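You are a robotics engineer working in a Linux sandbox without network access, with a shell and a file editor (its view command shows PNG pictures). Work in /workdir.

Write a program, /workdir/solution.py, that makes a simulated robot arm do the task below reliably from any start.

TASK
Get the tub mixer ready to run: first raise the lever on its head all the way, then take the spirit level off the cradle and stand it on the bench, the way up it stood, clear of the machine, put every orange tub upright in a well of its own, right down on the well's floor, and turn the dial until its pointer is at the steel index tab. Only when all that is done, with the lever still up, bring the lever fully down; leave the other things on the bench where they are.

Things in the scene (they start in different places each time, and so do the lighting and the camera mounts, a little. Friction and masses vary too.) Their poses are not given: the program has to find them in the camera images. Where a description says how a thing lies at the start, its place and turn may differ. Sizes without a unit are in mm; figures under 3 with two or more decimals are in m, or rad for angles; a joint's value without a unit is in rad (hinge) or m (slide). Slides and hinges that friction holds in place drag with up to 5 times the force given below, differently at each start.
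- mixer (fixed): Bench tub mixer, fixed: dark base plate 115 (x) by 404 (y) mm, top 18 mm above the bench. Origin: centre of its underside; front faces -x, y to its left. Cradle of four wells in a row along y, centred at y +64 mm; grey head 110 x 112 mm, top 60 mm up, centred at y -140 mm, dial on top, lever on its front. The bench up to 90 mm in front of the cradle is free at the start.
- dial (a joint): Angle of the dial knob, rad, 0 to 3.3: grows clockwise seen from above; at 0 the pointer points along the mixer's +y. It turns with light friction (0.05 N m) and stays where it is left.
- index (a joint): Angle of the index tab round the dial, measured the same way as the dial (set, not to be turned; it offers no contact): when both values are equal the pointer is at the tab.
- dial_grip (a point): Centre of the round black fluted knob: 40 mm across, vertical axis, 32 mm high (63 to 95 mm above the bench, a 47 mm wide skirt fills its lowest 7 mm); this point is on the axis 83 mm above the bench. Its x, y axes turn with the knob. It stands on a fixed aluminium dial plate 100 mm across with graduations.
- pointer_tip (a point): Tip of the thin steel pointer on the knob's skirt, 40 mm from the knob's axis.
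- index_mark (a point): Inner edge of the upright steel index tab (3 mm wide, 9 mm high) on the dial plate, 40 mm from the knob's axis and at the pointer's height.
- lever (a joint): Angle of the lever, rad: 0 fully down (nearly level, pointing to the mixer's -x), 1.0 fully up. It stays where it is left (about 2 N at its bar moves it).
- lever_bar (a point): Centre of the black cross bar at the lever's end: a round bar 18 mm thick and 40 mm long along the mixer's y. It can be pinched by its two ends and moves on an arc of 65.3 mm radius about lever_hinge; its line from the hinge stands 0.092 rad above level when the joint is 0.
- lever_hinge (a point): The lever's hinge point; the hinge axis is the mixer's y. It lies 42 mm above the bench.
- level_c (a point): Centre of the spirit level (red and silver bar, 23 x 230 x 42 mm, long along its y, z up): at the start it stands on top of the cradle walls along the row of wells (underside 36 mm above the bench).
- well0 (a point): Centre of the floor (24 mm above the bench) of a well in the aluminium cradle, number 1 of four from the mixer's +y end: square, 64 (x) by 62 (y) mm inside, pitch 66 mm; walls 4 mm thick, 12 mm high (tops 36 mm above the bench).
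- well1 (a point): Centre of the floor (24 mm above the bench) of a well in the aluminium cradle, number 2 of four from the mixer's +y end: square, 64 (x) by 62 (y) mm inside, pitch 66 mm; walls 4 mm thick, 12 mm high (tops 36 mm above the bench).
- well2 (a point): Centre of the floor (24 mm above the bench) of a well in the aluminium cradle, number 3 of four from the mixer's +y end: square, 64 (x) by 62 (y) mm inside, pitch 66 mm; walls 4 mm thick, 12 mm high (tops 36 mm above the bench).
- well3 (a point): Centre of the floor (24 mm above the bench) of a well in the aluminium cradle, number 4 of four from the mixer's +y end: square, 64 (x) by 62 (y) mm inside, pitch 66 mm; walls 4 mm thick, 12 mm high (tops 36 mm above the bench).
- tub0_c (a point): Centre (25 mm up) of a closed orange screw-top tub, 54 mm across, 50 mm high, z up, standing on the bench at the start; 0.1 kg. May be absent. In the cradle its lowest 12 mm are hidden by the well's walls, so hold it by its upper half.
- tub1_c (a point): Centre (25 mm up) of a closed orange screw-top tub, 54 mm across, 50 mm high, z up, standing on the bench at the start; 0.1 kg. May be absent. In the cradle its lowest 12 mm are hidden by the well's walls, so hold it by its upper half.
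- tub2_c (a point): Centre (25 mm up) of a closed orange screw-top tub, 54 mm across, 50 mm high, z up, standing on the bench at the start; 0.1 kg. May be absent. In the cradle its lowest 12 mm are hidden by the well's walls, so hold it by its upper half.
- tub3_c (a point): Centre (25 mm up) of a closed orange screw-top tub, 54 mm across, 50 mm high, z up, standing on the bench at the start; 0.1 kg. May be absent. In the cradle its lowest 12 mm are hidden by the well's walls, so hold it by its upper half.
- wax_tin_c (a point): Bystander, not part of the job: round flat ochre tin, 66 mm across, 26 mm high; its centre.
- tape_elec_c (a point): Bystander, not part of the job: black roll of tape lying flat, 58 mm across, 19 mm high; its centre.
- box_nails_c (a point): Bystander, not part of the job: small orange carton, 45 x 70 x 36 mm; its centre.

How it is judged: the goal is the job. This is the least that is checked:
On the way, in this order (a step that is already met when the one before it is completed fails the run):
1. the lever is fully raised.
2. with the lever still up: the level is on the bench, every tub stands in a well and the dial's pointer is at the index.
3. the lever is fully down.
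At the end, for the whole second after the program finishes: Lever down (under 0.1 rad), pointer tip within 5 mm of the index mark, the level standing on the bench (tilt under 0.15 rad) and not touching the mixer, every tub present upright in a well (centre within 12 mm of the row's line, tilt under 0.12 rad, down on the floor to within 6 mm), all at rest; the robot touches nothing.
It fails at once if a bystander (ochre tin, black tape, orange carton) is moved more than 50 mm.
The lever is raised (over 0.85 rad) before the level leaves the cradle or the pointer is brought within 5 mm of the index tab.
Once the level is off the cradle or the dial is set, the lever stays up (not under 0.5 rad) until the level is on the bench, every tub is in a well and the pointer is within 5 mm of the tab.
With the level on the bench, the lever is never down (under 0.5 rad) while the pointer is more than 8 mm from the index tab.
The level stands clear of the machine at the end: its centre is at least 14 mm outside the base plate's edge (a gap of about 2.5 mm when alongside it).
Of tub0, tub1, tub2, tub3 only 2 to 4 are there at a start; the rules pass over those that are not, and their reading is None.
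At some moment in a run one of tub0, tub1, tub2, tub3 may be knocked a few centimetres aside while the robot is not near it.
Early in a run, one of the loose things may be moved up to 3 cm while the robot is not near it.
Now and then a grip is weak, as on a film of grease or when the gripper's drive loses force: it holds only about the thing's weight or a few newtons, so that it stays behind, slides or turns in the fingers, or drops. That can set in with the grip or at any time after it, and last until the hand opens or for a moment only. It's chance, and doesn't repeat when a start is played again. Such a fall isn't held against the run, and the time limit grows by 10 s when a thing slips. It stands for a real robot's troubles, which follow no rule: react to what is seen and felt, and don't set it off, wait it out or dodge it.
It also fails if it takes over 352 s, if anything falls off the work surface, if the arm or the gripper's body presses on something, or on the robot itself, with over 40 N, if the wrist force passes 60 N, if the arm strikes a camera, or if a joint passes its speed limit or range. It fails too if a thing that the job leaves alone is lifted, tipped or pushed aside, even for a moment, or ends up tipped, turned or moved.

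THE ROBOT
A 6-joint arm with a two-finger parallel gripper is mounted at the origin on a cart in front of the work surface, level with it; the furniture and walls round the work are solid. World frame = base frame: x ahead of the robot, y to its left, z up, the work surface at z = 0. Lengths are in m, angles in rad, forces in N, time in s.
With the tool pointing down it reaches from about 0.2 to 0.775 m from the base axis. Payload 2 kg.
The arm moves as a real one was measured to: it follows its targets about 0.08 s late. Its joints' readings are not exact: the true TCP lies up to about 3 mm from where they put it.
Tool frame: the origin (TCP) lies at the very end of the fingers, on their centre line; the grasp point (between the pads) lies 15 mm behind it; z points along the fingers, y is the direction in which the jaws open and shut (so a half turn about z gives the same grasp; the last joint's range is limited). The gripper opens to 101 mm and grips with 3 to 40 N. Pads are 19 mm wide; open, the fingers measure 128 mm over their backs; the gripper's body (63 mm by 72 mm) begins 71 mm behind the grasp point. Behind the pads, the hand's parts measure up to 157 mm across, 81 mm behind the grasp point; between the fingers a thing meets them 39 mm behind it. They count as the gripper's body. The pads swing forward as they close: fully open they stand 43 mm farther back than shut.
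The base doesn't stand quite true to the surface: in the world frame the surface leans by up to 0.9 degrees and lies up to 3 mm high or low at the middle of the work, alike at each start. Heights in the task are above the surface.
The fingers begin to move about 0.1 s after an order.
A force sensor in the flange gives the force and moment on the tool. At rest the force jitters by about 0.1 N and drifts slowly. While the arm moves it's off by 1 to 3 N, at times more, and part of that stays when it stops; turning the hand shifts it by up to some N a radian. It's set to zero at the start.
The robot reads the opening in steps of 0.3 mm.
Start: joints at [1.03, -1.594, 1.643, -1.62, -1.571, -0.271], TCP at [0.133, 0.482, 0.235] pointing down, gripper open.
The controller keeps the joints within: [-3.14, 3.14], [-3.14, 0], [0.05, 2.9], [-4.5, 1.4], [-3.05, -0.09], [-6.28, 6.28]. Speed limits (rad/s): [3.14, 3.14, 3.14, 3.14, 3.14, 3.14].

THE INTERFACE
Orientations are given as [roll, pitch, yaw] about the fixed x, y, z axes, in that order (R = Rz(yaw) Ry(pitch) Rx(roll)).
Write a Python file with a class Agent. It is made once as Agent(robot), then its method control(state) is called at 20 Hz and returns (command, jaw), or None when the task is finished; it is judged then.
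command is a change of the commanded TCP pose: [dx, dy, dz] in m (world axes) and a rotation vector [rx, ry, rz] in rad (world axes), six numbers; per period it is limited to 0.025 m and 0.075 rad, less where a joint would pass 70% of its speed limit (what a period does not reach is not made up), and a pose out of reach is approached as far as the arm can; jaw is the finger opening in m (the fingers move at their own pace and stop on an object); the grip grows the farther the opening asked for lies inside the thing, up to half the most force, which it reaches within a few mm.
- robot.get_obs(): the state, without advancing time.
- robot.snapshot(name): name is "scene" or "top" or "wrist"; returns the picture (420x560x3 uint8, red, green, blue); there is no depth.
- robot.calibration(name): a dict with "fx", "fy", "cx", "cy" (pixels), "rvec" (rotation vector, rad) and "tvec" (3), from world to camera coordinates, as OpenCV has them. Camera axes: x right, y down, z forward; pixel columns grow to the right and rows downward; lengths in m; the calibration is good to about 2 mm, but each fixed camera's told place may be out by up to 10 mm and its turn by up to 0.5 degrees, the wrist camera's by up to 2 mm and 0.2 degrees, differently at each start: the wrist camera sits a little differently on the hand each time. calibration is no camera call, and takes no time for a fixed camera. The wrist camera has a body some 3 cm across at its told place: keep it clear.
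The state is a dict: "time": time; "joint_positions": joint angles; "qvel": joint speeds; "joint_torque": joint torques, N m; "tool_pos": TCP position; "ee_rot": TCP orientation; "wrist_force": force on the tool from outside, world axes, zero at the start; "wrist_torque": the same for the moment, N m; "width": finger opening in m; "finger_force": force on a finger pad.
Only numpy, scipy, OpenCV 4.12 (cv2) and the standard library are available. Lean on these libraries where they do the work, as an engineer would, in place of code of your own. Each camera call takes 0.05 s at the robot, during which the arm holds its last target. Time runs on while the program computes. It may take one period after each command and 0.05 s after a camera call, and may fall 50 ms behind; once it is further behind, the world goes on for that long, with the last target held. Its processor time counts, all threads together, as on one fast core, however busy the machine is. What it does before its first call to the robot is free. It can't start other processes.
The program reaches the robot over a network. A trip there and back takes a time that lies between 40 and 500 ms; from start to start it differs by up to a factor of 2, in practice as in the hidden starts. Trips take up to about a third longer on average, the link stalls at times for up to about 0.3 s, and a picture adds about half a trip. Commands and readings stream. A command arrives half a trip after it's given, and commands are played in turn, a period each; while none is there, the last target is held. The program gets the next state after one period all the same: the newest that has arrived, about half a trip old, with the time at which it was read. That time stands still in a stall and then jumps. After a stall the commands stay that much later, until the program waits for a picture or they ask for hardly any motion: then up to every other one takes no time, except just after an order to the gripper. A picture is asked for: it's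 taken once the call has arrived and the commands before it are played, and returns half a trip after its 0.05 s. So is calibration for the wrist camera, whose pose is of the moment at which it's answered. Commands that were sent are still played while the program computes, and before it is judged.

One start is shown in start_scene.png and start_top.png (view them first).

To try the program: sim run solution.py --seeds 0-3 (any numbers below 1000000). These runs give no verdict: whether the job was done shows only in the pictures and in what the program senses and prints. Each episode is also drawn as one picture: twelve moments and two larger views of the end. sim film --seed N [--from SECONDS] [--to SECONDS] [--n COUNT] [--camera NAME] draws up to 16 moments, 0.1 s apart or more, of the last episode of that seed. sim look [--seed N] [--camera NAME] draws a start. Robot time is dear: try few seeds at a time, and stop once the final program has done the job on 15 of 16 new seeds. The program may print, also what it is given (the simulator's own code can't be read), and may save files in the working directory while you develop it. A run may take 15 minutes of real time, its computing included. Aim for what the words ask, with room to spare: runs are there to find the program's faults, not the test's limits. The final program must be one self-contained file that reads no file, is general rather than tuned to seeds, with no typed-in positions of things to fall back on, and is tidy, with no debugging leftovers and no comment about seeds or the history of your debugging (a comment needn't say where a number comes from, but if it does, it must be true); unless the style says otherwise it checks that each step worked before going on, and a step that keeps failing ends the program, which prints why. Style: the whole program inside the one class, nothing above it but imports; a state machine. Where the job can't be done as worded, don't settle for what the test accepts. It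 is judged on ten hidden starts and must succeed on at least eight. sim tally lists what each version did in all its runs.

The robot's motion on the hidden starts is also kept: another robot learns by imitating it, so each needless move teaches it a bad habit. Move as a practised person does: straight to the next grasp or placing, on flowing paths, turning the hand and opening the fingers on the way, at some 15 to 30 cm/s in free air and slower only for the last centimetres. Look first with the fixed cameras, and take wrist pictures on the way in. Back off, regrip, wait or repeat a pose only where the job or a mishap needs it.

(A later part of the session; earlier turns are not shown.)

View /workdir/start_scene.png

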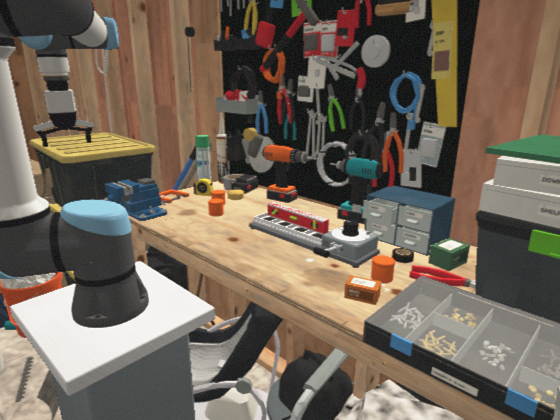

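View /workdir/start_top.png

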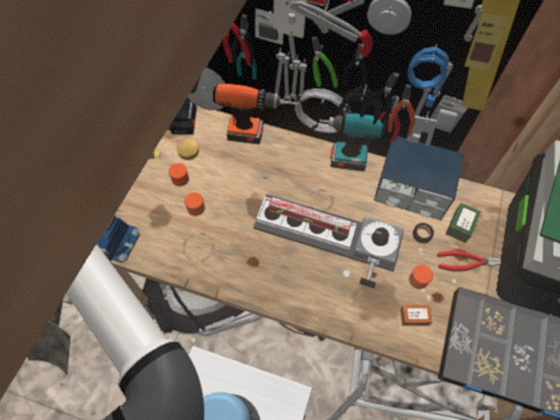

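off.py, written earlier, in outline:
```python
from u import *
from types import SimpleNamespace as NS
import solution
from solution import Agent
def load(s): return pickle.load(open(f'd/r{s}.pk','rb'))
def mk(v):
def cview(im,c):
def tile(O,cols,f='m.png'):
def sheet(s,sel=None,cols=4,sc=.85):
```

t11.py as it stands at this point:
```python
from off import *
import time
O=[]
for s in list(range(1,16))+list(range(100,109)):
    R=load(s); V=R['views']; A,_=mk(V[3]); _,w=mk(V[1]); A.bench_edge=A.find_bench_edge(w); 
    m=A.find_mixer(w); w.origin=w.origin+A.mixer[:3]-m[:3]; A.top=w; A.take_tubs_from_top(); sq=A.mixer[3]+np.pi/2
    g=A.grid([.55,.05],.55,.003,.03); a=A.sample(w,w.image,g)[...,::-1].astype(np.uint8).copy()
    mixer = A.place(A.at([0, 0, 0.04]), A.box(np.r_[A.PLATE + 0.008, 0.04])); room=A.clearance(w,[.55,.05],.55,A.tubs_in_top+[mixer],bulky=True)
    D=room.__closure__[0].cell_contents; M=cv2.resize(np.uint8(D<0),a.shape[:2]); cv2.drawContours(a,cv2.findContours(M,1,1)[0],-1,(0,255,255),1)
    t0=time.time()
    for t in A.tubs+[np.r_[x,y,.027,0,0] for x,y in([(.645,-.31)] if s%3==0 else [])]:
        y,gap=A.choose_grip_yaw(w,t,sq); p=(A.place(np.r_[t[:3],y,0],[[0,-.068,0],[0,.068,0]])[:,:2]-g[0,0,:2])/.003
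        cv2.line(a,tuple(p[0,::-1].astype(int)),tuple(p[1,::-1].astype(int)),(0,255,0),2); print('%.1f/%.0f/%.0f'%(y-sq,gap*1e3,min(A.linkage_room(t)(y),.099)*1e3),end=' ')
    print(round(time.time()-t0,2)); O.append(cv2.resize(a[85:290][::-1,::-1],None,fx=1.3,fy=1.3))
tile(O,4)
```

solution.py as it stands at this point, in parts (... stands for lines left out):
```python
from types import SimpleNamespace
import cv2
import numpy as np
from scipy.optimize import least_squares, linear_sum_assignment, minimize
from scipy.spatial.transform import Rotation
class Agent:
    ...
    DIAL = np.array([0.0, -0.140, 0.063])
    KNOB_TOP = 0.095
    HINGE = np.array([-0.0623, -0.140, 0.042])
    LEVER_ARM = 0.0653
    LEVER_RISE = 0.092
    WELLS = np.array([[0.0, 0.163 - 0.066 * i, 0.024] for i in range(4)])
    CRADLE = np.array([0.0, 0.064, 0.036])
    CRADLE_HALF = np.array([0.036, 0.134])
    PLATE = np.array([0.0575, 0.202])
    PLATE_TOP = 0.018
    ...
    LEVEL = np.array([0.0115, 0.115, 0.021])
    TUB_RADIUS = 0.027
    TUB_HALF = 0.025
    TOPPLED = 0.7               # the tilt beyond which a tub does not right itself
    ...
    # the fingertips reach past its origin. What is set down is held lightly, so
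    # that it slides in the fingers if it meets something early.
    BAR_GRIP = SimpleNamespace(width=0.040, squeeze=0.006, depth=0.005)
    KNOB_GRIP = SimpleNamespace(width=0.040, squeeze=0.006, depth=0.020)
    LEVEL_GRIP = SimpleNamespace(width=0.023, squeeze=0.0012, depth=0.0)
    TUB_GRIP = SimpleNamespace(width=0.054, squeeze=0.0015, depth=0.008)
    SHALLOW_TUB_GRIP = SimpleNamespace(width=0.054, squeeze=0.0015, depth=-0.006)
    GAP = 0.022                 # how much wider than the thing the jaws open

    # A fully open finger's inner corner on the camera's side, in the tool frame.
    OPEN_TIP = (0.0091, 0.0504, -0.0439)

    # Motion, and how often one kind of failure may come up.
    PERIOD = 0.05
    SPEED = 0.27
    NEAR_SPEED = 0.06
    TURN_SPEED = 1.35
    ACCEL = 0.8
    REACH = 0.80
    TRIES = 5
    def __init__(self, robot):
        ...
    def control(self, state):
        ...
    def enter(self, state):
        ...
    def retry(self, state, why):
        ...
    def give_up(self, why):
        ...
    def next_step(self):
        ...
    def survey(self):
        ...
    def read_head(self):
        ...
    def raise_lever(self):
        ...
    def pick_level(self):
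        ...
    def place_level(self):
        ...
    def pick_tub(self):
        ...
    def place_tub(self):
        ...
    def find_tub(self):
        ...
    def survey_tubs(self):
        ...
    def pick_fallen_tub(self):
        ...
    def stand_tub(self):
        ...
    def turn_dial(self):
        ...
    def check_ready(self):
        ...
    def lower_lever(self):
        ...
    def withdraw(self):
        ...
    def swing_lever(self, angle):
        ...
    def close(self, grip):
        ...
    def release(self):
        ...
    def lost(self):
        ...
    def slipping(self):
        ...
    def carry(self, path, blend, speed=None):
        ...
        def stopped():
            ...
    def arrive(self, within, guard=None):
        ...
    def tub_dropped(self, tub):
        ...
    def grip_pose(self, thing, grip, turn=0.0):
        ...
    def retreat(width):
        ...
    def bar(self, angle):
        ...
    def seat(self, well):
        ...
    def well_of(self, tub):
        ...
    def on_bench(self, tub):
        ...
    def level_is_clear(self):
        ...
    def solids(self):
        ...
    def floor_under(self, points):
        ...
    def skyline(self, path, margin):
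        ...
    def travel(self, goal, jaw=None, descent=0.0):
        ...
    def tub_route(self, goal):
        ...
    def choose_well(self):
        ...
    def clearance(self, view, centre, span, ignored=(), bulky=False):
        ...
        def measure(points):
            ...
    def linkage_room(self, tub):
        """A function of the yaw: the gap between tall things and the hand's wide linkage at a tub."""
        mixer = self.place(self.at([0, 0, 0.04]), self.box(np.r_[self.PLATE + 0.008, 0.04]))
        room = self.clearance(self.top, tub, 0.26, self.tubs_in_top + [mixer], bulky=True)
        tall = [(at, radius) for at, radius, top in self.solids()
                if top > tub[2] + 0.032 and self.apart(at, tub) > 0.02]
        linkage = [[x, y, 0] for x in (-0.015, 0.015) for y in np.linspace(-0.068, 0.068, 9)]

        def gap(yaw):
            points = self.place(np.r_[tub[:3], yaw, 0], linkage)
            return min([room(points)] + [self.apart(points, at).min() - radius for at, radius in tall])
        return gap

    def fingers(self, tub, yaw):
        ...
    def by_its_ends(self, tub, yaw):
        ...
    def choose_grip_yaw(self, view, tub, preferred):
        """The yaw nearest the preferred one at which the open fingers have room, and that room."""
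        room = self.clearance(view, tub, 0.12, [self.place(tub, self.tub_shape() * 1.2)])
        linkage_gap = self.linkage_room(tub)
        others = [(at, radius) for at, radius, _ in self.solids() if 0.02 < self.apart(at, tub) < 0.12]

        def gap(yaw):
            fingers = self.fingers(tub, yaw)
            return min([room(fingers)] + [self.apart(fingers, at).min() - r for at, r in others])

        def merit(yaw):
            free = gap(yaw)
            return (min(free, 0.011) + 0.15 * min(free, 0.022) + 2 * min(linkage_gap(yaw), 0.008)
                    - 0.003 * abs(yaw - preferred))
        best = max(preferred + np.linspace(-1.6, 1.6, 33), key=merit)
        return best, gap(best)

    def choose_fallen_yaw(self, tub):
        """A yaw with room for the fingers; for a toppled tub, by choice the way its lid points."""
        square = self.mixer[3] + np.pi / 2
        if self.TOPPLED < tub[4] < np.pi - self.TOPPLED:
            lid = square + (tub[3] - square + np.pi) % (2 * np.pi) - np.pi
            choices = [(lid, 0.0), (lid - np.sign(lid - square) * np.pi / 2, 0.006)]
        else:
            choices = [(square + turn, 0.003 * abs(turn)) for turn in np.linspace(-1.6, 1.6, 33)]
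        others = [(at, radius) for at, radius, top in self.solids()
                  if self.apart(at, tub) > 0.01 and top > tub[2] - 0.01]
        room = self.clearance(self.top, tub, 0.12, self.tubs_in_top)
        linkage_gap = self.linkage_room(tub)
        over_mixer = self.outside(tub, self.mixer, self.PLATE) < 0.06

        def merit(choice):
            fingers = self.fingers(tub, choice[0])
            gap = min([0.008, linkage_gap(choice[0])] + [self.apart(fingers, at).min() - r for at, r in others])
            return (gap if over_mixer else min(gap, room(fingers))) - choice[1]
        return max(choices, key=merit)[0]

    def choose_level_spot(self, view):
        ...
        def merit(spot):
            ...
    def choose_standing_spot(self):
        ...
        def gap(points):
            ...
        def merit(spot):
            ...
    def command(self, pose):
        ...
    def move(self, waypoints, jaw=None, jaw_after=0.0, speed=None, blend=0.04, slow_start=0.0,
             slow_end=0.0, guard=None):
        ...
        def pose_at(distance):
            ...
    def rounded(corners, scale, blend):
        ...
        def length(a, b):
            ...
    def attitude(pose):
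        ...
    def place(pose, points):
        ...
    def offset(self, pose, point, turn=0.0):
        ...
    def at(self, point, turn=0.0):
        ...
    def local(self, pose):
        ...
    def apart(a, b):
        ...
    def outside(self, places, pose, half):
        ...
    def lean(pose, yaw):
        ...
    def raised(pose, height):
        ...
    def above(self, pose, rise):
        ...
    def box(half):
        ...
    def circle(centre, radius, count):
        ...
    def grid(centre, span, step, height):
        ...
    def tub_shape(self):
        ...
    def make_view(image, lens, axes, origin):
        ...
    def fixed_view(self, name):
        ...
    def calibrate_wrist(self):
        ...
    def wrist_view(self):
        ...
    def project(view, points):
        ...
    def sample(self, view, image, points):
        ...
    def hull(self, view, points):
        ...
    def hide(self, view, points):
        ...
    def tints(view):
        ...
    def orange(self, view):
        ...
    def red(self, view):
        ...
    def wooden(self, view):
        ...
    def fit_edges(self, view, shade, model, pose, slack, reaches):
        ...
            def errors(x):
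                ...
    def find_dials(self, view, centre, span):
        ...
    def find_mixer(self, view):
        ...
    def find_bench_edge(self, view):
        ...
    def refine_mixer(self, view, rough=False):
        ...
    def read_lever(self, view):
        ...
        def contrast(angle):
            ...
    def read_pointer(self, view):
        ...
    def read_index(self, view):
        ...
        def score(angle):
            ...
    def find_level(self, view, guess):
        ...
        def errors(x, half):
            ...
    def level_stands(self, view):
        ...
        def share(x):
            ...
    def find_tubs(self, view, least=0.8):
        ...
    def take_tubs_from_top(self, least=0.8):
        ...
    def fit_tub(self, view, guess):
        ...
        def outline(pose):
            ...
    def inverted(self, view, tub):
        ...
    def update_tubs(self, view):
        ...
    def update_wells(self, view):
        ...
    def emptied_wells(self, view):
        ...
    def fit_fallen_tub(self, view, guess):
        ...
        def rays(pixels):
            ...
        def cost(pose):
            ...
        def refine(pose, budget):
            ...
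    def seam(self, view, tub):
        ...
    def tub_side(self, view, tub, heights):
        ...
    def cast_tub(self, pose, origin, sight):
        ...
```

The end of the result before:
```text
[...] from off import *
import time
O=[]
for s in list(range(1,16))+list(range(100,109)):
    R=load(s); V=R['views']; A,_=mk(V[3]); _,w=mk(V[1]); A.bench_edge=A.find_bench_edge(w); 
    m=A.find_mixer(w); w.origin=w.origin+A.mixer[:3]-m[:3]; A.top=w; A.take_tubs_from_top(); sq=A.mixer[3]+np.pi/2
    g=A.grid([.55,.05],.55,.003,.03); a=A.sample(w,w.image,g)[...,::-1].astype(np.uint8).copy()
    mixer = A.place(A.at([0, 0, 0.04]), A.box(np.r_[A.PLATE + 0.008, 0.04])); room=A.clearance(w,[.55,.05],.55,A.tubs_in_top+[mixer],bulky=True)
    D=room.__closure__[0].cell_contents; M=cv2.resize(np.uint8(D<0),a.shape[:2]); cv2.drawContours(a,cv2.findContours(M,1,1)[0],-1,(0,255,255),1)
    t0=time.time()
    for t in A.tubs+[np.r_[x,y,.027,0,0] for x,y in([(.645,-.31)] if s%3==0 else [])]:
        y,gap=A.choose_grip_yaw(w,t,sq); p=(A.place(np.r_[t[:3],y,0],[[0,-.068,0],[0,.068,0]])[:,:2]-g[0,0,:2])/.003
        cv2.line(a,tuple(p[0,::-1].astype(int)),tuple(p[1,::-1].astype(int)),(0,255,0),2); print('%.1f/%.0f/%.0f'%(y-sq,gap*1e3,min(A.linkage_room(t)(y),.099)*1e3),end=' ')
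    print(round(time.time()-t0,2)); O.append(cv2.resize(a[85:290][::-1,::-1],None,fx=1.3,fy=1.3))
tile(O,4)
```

```bash
cd /workdir && cat > t12.py <<'E'
from off import *
R=load(2014); V=R['views']; print([(v['name'],v['state']) for v in V])
A,wv=mk(V[-1]); _,w=mk(V[1]); A3,_=mk(V[3])
m=A.find_mixer(w); w.origin=w.origin+A3.mixer[:3]-m[:3]; A.top=w; tubs=A.tubs; A.take_tubs_from_top(); A.tubs=tubs; t=tubs[0]; print(t,w.origin,wv.origin)
O=[]
mixer = A.place(A.at([0, 0, 0.04]), A.box(np.r_[A.PLATE + 0.008, 0.04]))
for v,b in((w,True),(wv,False)):
  for h in(0.003,0.033):
    g=A.grid(t,.26,.001,h); a=A.sample(v,v.image,g)[...,::-1].astype(np.uint8).copy()
    room=A.clearance(v,t,.26,A.tubs_in_top+[mixer] if b else [],bulky=b)
    D=room.__closure__[0].cell_contents; M=cv2.resize(np.uint8(D<0),a.shape[:2]); cv2.drawContours(a,cv2.findContours(M,1,1)[0],-1,(0,255,255),1)
    p=(A.place(np.r_[t[:3],2.18,0],[[-.015,-.068,0],[.015,-.068,0],[.015,.068,0],[-.015,.068,0]])[:,:2]-g[0,0,:2])/.001
    cv2.polylines(a,[p[:,::-1].astype(np.int32)],True,(0,255,0),1)
    O.append(a[::-1,::-1])
tile(O,2)
f=A.linkage_room(t); print([(round(y,1),round(f(y)*1e3)) for y in np.arange(0,3.2,.2)])
cv2.imwrite('m2.png',np.hstack([cv2.resize(w.image[80:260,330:520,::-1],None,fx=3.5,fy=3.5,interpolation=cv2.INTER_CUBIC),cv2.resize(wv.image[...,::-1],(840,630))]))
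E
python3 t12.py
```

View /workdir/m.png

View /workdir/m2.png

```text
[('wrist', 'survey'), ('top', 'survey'), ('wrist', 'read_head'), ('wrist', 'raise_lever'), ('wrist', 'pick_level'), ('wrist', 'place_level'), ('wrist', 'pick_tub'), ('wrist', 'place_tub'), ('wrist', 'pick_tub'), ('wrist', 'place_tub'), ('wrist', 'pick_tub'), ('wrist', 'place_tub'), ('wrist', 'pick_tub')]
[ 0.607  -0.261   0.0274  0.      0.    ] [-0.021  -0.1472  1.2797] [ 0.5902 -0.1649  0.3079]
[(np.float64(0.0), 66), (np.float64(0.2), 56), (np.float64(0.4), 44), (np.float64(0.6), 34), (np.float64(0.8), 24), (np.float64(1.0), 18), (np.float64(1.2), 16), (np.float64(1.4), 14), (np.float64(1.6), 14), (np.float64(1.8), 14), (np.float64(2.0), 14), (np.float64(2.2), 18), (np.float64(2.4), 26), (np.float64(2.6), 34), (np.float64(2.8), 46), (np.float64(3.0), 58)]
[ WARN:0@0.601] global loadsave.cpp:1063 imwrite_ Unsupported depth image for selected encoder is fallbacked to CV_8U.
```

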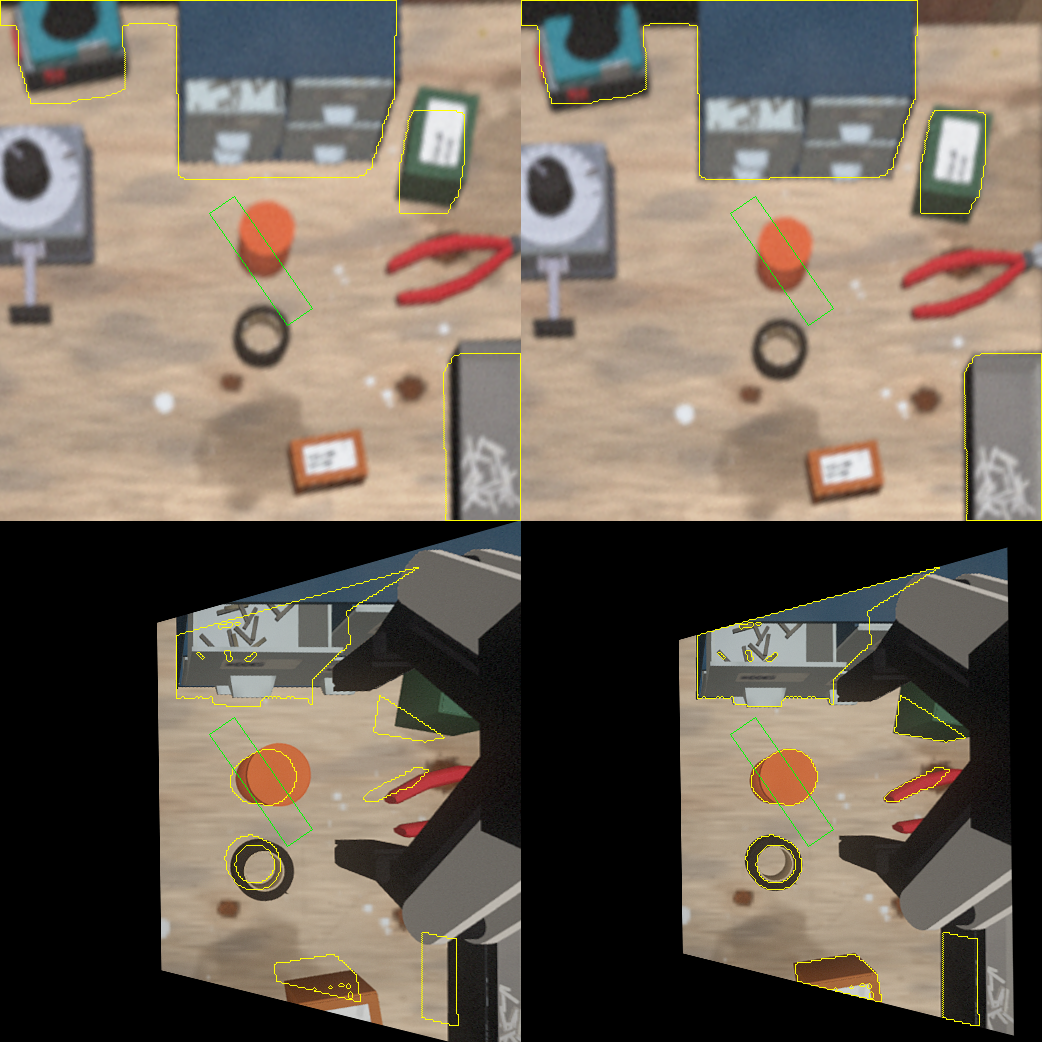

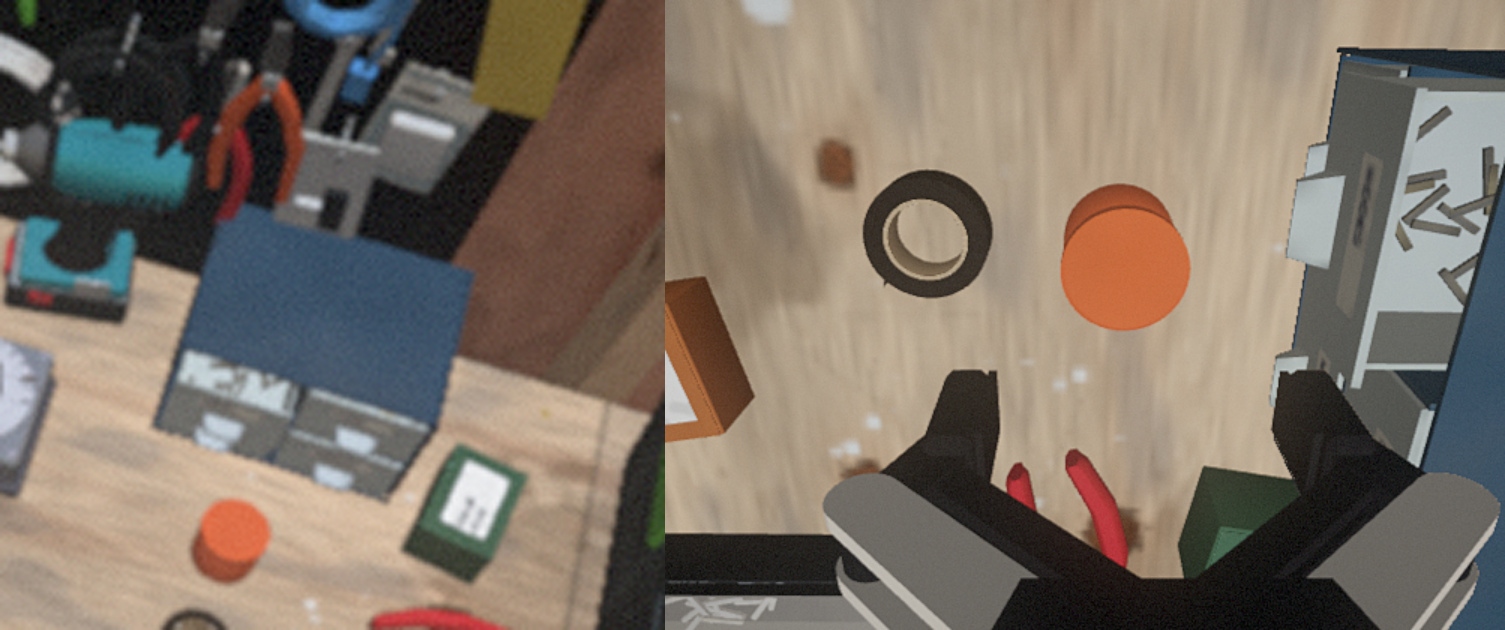

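```bash
cd /workdir && cat ed.py; cat > e.py <<'E'
exec(open('ed.py').read())
rep('''    GAP = 0.022                 # how much wider than the thing the jaws open
''','''    GAP = 0.022                 # how much wider than the thing the jaws open
    OVERHANG = 0.035            # how far a bulky thing may jut out over its foot
''')
rep('''        """A function of the yaw: the gap between tall things and the hand's wide linkage at a tub."""
''','''        """A function of the yaw: the gap that the hand's linkage and camera leave to tall things."""
''')
rep('''            points = self.place(np.r_[tub[:3], yaw, 0], linkage)
            return min([room(points)] + [self.apart(points, at).min() - radius for at, radius in tall])
''','''            hand = np.r_[tub[:3], yaw, 0]
            points, camera = self.place(hand, linkage), self.place(hand, [self.mount[1] * [1, -1, 0]])
            return min([room(points) - self.OVERHANG, room(camera)]
                       + [self.apart(points, at).min() - radius for at, radius in tall])
''')
save()
E
python3 t11.py > a.txt; python3 e.py; python3 t11.py > b.txt; paste a.txt b.txt | column -t -s$'\t'; python3 -c "
from off import *
print(load(2014)['views'][-1]['me']['mount'])"; cp m.png m3.png; python3 t12.py | tail -1
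```

View /workdir/m3.png

```text
s=open('solution.py').read()
def rep(a,b):
    global s
    assert s.count(a)==1,(s.count(a),a)
    s=s.replace(a,b)
def between(a,b,new):
    global s
    i=s.index(a); j=s.index(b,i); s=s[:i]+new+s[j:]
def save(): open('solution.py','w').write(s)
(array([[ 0.0015, -0.908 , -0.4189],
       [ 1.    ,  0.0016, -0.    ],
       [ 0.0007, -0.4189,  0.908 ]]), array([ 0.0963, -0.0157, -0.1755]))
[(np.float64(0.0), -15), (np.float64(0.2), -12), (np.float64(0.4), -2), (np.float64(0.6), -1), (np.float64(0.8), -11), (np.float64(1.0), -17), (np.float64(1.2), -19), (np.float64(1.4), -21), (np.float64(1.6), -21), (np.float64(1.8), -21), (np.float64(2.0), -21), (np.float64(2.2), -17), (np.float64(2.4), -9), (np.float64(2.6), -1), (np.float64(2.8), 11), (np.float64(3.0), 23)]
/workdir/t11.py:13: RuntimeWarning: overflow encountered in scalar multiply
  cv2.line(a,tuple(p[0,::-1].astype(int)),tuple(p[1,::-1].astype(int)),(0,255,0),2); print('%.1f/%.0f/%.0f'%(y-sq,gap*1e3,min(A.linkage_room(t)(y),.099)*1e3),end=' ')
/workdir/t11.py:13: RuntimeWarning: overflow encountered in scalar multiply
  cv2.line(a,tuple(p[0,::-1].astype(int)),tuple(p[1,::-1].astype(int)),(0,255,0),2); print('%.1f/%.0f/%.0f'%(y-sq,gap*1e3,min(A.linkage_room(t)(y),.099)*1e3),end=' ')
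bash: column: command not found
[ WARN:0@0.551] global loadsave.cpp:1063 imwrite_ Unsupported depth image for selected encoder is fallbacked to CV_8U.
```

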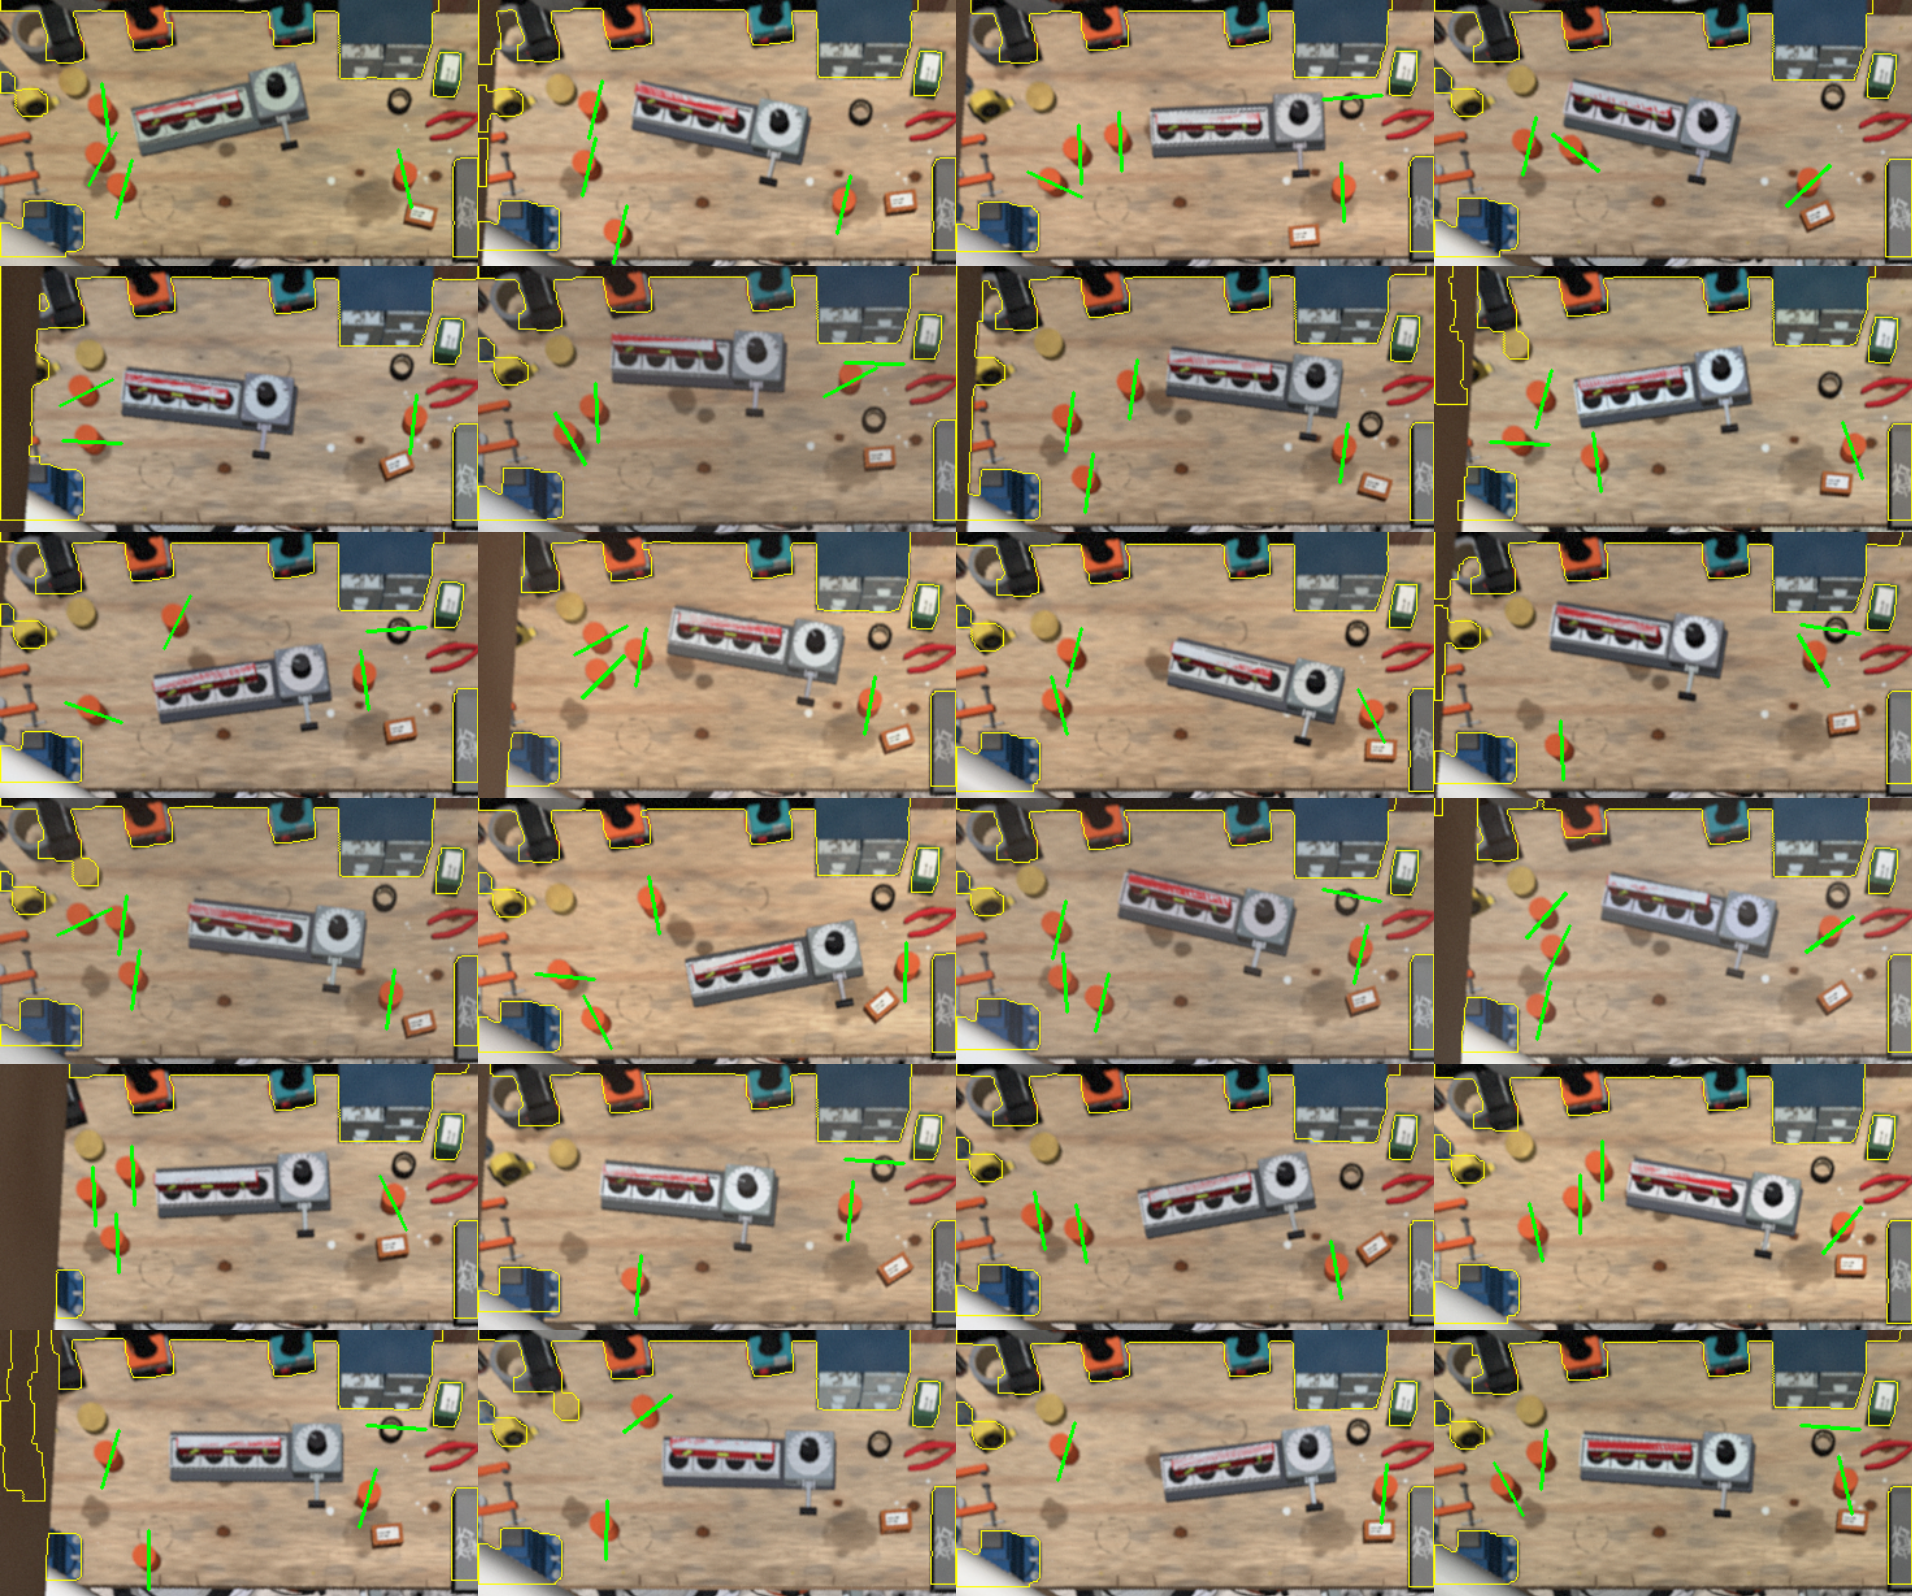

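```bash
cd /workdir && cat > e.py <<'E'
exec(open('ed.py').read())
rep('''        """A function of the yaw: the gap that the hand's linkage and camera leave to tall things."""
''','''        """A function of the yaw: the gap between tall things and the hand's wide linkage at a tub."""
''')
between('''            hand = np.r_[tub[:3], yaw, 0]
            points, camera''','''        return gap

    def fingers''','''            points = self.place(np.r_[tub[:3], yaw, 0], linkage)
            return min([room(points) - self.OVERHANG]
                       + [self.apart(points, at).min() - radius for at, radius in tall])
''')
save()
E
python3 e.py; python3 t11.py > b.txt 2>/dev/null; paste -d'\n' a.txt b.txt | awk 'NR%2{a=$0;next}{print a "  ||  " $0}'
```

```text
-0.5/23/56 -0.7/24/54 -0.1/20/59 0.0/21/82 0.09  ||  -0.5/23/21 -0.7/24/19 -0.1/20/24 0.0/21/47 0.1
0.0/82/99 0.0/53/52 0.0/inf/99 0.0/40/78 0.09  ||  0.0/82/99 0.0/53/17 0.0/inf/78 0.0/40/43 0.1
0.0/53/47 0.0/22/24 0.0/58/99 0.0/25/99 1.3/18/9 0.12  ||  0.0/53/47 0.4/41/11 0.0/58/99 0.0/25/70 1.6/14/-13 0.12
-0.6/23/99 0.0/61/72 1.1/22/99 0.06  ||  -0.6/23/83 0.0/61/37 1.1/22/99 0.08
0.0/25/77 0.1/24/8 0.8/22/30 0.07  ||  0.0/25/42 0.7/36/9 -1.0/22/13 0.08
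0.0/35/20 0.1/25/99 0.1/22/18 1.3/9/10 0.09  ||  -1.0/56/9 0.1/25/67 0.6/44/12 1.6/-6/-11 0.11
0.0/21/28 0.0/64/99 0.0/64/84 0.0/58/75 0.09  ||  0.0/21/28 0.0/64/70 0.0/64/49 0.0/58/40 0.11
0.2/23/46 0.0/26/99 0.1/24/12 0.0/44/28 0.09  ||  0.2/23/11 0.0/26/99 0.7/50/12 -0.4/34/8 0.11
0.0/68/66 0.0/50/34 0.0/29/19 1.3/24/18 0.09  ||  0.0/68/53 -0.6/58/9 0.4/47/9 1.5/26/-11 0.1
0.0/32/71 -0.6/19/99 0.0/41/99 -0.9/24/92 0.09  ||  0.0/32/71 -0.6/19/73 0.0/41/74 -0.9/24/57 0.09
-0.5/22/32 0.0/37/27 0.0/32/99 0.07  ||  0.7/14/9 0.5/43/13 0.0/32/72 0.11
0.2/20/42 0.0/82/76 -1.4/20/20 0.07  ||  0.7/41/8 0.0/82/41 -1.4/20/-15 0.08
0.0/26/67 0.0/23/10 0.0/49/98 0.0/40/50 0.09  ||  0.0/26/67 -1.0/-3/9 0.0/49/63 0.0/40/15 0.13
0.0/23/34 0.0/inf/70 0.0/25/11 0.0/44/63 0.1  ||  -0.2/14/9 0.0/inf/35 0.6/38/13 0.0/44/28 0.11
0.0/41/29 0.0/38/85 0.0/54/99 0.0/32/99 -1.2/20/16 0.11  ||  0.3/34/13 0.0/38/50 0.0/54/77 0.0/32/68 -1.3/26/-13 0.12
-0.7/23/59 -0.2/24/86 0.0/32/24 -0.5/26/99 0.09  ||  -0.7/23/24 -0.2/24/51 0.3/45/5 -0.5/26/85 0.1
0.4/21/70 0.0/39/64 0.0/42/72 0.0/26/99 0.1  ||  0.4/21/35 0.0/39/29 0.0/42/37 0.0/26/99 0.11
0.0/46/86 0.0/inf/99 -1.3/24/18 0.07  ||  0.0/46/51 0.0/inf/99 -1.4/24/-11 0.08
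0.0/46/56 0.0/47/48 0.0/51/96 0.07  ||  0.0/46/56 0.0/47/13 0.0/51/61 0.08
-0.5/22/61 0.2/22/97 0.0/48/32 0.2/22/60 0.09  ||  -0.5/22/26 0.2/22/62 0.4/59/13 0.2/22/25 0.09
-0.3/22/60 0.0/inf/99 -0.3/24/99 1.4/22/15 0.1  ||  -0.3/22/60 0.0/inf/99 -0.3/24/79 -1.5/24/-13 0.1
0.0/31/14 0.0/88/84 0.05  ||  -0.9/52/13 0.0/88/49 0.05
0.4/22/12 -0.4/20/93 0.05  ||  -0.2/-2/9 -0.4/20/58 0.05
0.3/14/70 0.0/25/99 0.0/39/38 1.4/20/10 0.1  ||  0.3/14/35 0.0/25/64 0.6/60/9 -1.5/24/-13 0.1
```

```bash
cd /workdir && cat > e.py <<'E'
exec(open('ed.py').read())
rep('''    OVERHANG = 0.035            # how far a bulky thing may jut out over its foot
''','''    BERTH = 0.043               # kept from the foot of a tall thing, which may jut out above it
''')
rep('''            return min([room(points) - self.OVERHANG]
                       + [self.apart(points, at).min() - radius for at, radius in tall])
''','''            return min([room(points)] + [self.apart(points, at).min() - radius for at, radius in tall])
''')
between('''            free = gap(yaw)
''','''        best = max(preferred''','''            free, wide = gap(yaw), linkage_gap(yaw)
            return (3 * min(free, wide, 0.006) + min(free, 0.011) + 0.15 * min(free, 0.022)
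                    + 0.5 * min(wide, self.BERTH) - 0.003 * abs(yaw - preferred))
''')
between('''            fingers = self.fingers(tub, choice[0])
''','''        return max(choices''','''            fingers, wide = self.fingers(tub, choice[0]), linkage_gap(choice[0])
            gap = min([0.008, wide] + [self.apart(fingers, at).min() - r for at, r in others])
            return (gap if over_mixer else min(gap, room(fingers))) + 0.25 * min(wide, self.BERTH) - choice[1]
''')
save()
E
python3 e.py; python3 t11.py > b.txt 2>/dev/null; paste -d'\n' a.txt b.txt | awk 'NR%2{a=$0;next}{print a "  ||  " $0}'; cat >> t12.py <<'E'
y,g=A.choose_grip_yaw(w,t,1.582); print(y,g,f(y)); y,g=A.choose_grip_yaw(wv,t,y); print(y,g,f(y))
E
python3 t12.py 2>&1| tail -2
```

```text
-0.5/23/56 -0.7/24/54 -0.1/20/59 0.0/21/82 0.09  ||  -0.5/23/56 -0.7/24/54 -0.1/20/59 0.0/21/82 0.09
0.0/82/99 0.0/53/52 0.0/inf/99 0.0/40/78 0.09  ||  0.0/82/99 0.0/53/52 0.0/inf/99 0.0/40/78 0.09
0.0/53/47 0.0/22/24 0.0/58/99 0.0/25/99 1.3/18/9 0.12  ||  0.0/53/47 0.4/41/46 0.0/58/99 0.0/25/99 1.3/18/9 0.12
-0.6/23/99 0.0/61/72 1.1/22/99 0.06  ||  -0.6/23/99 0.0/61/72 1.1/22/99 0.08
0.0/25/77 0.1/24/8 0.8/22/30 0.07  ||  0.0/25/77 0.7/36/44 -1.0/22/48 0.07
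0.0/35/20 0.1/25/99 0.1/22/18 1.3/9/10 0.09  ||  -1.0/56/44 0.1/25/99 0.6/44/47 1.3/9/10 0.08
0.0/21/28 0.0/64/99 0.0/64/84 0.0/58/75 0.09  ||  -0.2/14/39 0.0/64/99 0.0/64/84 0.0/58/75 0.08
0.2/23/46 0.0/26/99 0.1/24/12 0.0/44/28 0.09  ||  0.2/23/46 0.0/26/99 0.7/50/47 -0.4/34/43 0.08
0.0/68/66 0.0/50/34 0.0/29/19 1.3/24/18 0.09  ||  0.0/68/66 -0.6/58/44 0.4/47/44 1.5/26/24 0.08
0.0/32/71 -0.6/19/99 0.0/41/99 -0.9/24/92 0.09  ||  0.0/32/71 -0.6/19/99 0.0/41/99 -0.9/24/92 0.08
-0.5/22/32 0.0/37/27 0.0/32/99 0.07  ||  -0.3/13/42 0.5/43/48 0.0/32/99 0.07
0.2/20/42 0.0/82/76 -1.4/20/20 0.07  ||  0.2/20/42 0.0/82/76 -1.4/20/20 0.07
0.0/26/67 0.0/23/10 0.0/49/98 0.0/40/50 0.09  ||  0.0/26/67 0.9/23/30 0.0/49/98 0.0/40/50 0.09
0.0/23/34 0.0/inf/70 0.0/25/11 0.0/44/63 0.1  ||  -0.2/14/44 0.0/inf/70 0.6/38/48 0.0/44/63 0.1
0.0/41/29 0.0/38/85 0.0/54/99 0.0/32/99 -1.2/20/16 0.11  ||  0.3/34/48 0.0/38/85 0.0/54/99 0.0/32/99 -1.3/26/22 0.12
-0.7/23/59 -0.2/24/86 0.0/32/24 -0.5/26/99 0.09  ||  -0.7/23/59 -0.2/24/86 0.3/45/40 -0.5/26/99 0.1
0.4/21/70 0.0/39/64 0.0/42/72 0.0/26/99 0.1  ||  0.4/21/70 0.0/39/64 0.0/42/72 0.0/26/99 0.09
0.0/46/86 0.0/inf/99 -1.3/24/18 0.07  ||  0.0/46/86 0.0/inf/99 -1.4/24/24 0.07
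0.0/46/56 0.0/47/48 0.0/51/96 0.07  ||  0.0/46/56 0.0/47/48 0.0/51/96 0.07
-0.5/22/61 0.2/22/97 0.0/48/32 0.2/22/60 0.09  ||  -0.5/22/61 0.2/22/97 0.4/59/48 0.2/22/60 0.1
-0.3/22/60 0.0/inf/99 -0.3/24/99 1.4/22/15 0.1  ||  -0.3/22/60 0.0/inf/99 -0.3/24/99 -1.5/24/22 0.09
0.0/31/14 0.0/88/84 0.05  ||  -0.9/52/48 0.0/88/84 0.05
0.4/22/12 -0.4/20/93 0.05  ||  0.1/8/28 -0.4/20/93 0.05
0.3/14/70 0.0/25/99 0.0/39/38 1.4/20/10 0.1  ||  0.4/16/64 0.0/25/99 0.6/60/44 -1.5/24/22 0.11
0.3819999999999999 0.0531814 0.044000003
0.3819999999999999 0.034362797 0.044000003
```

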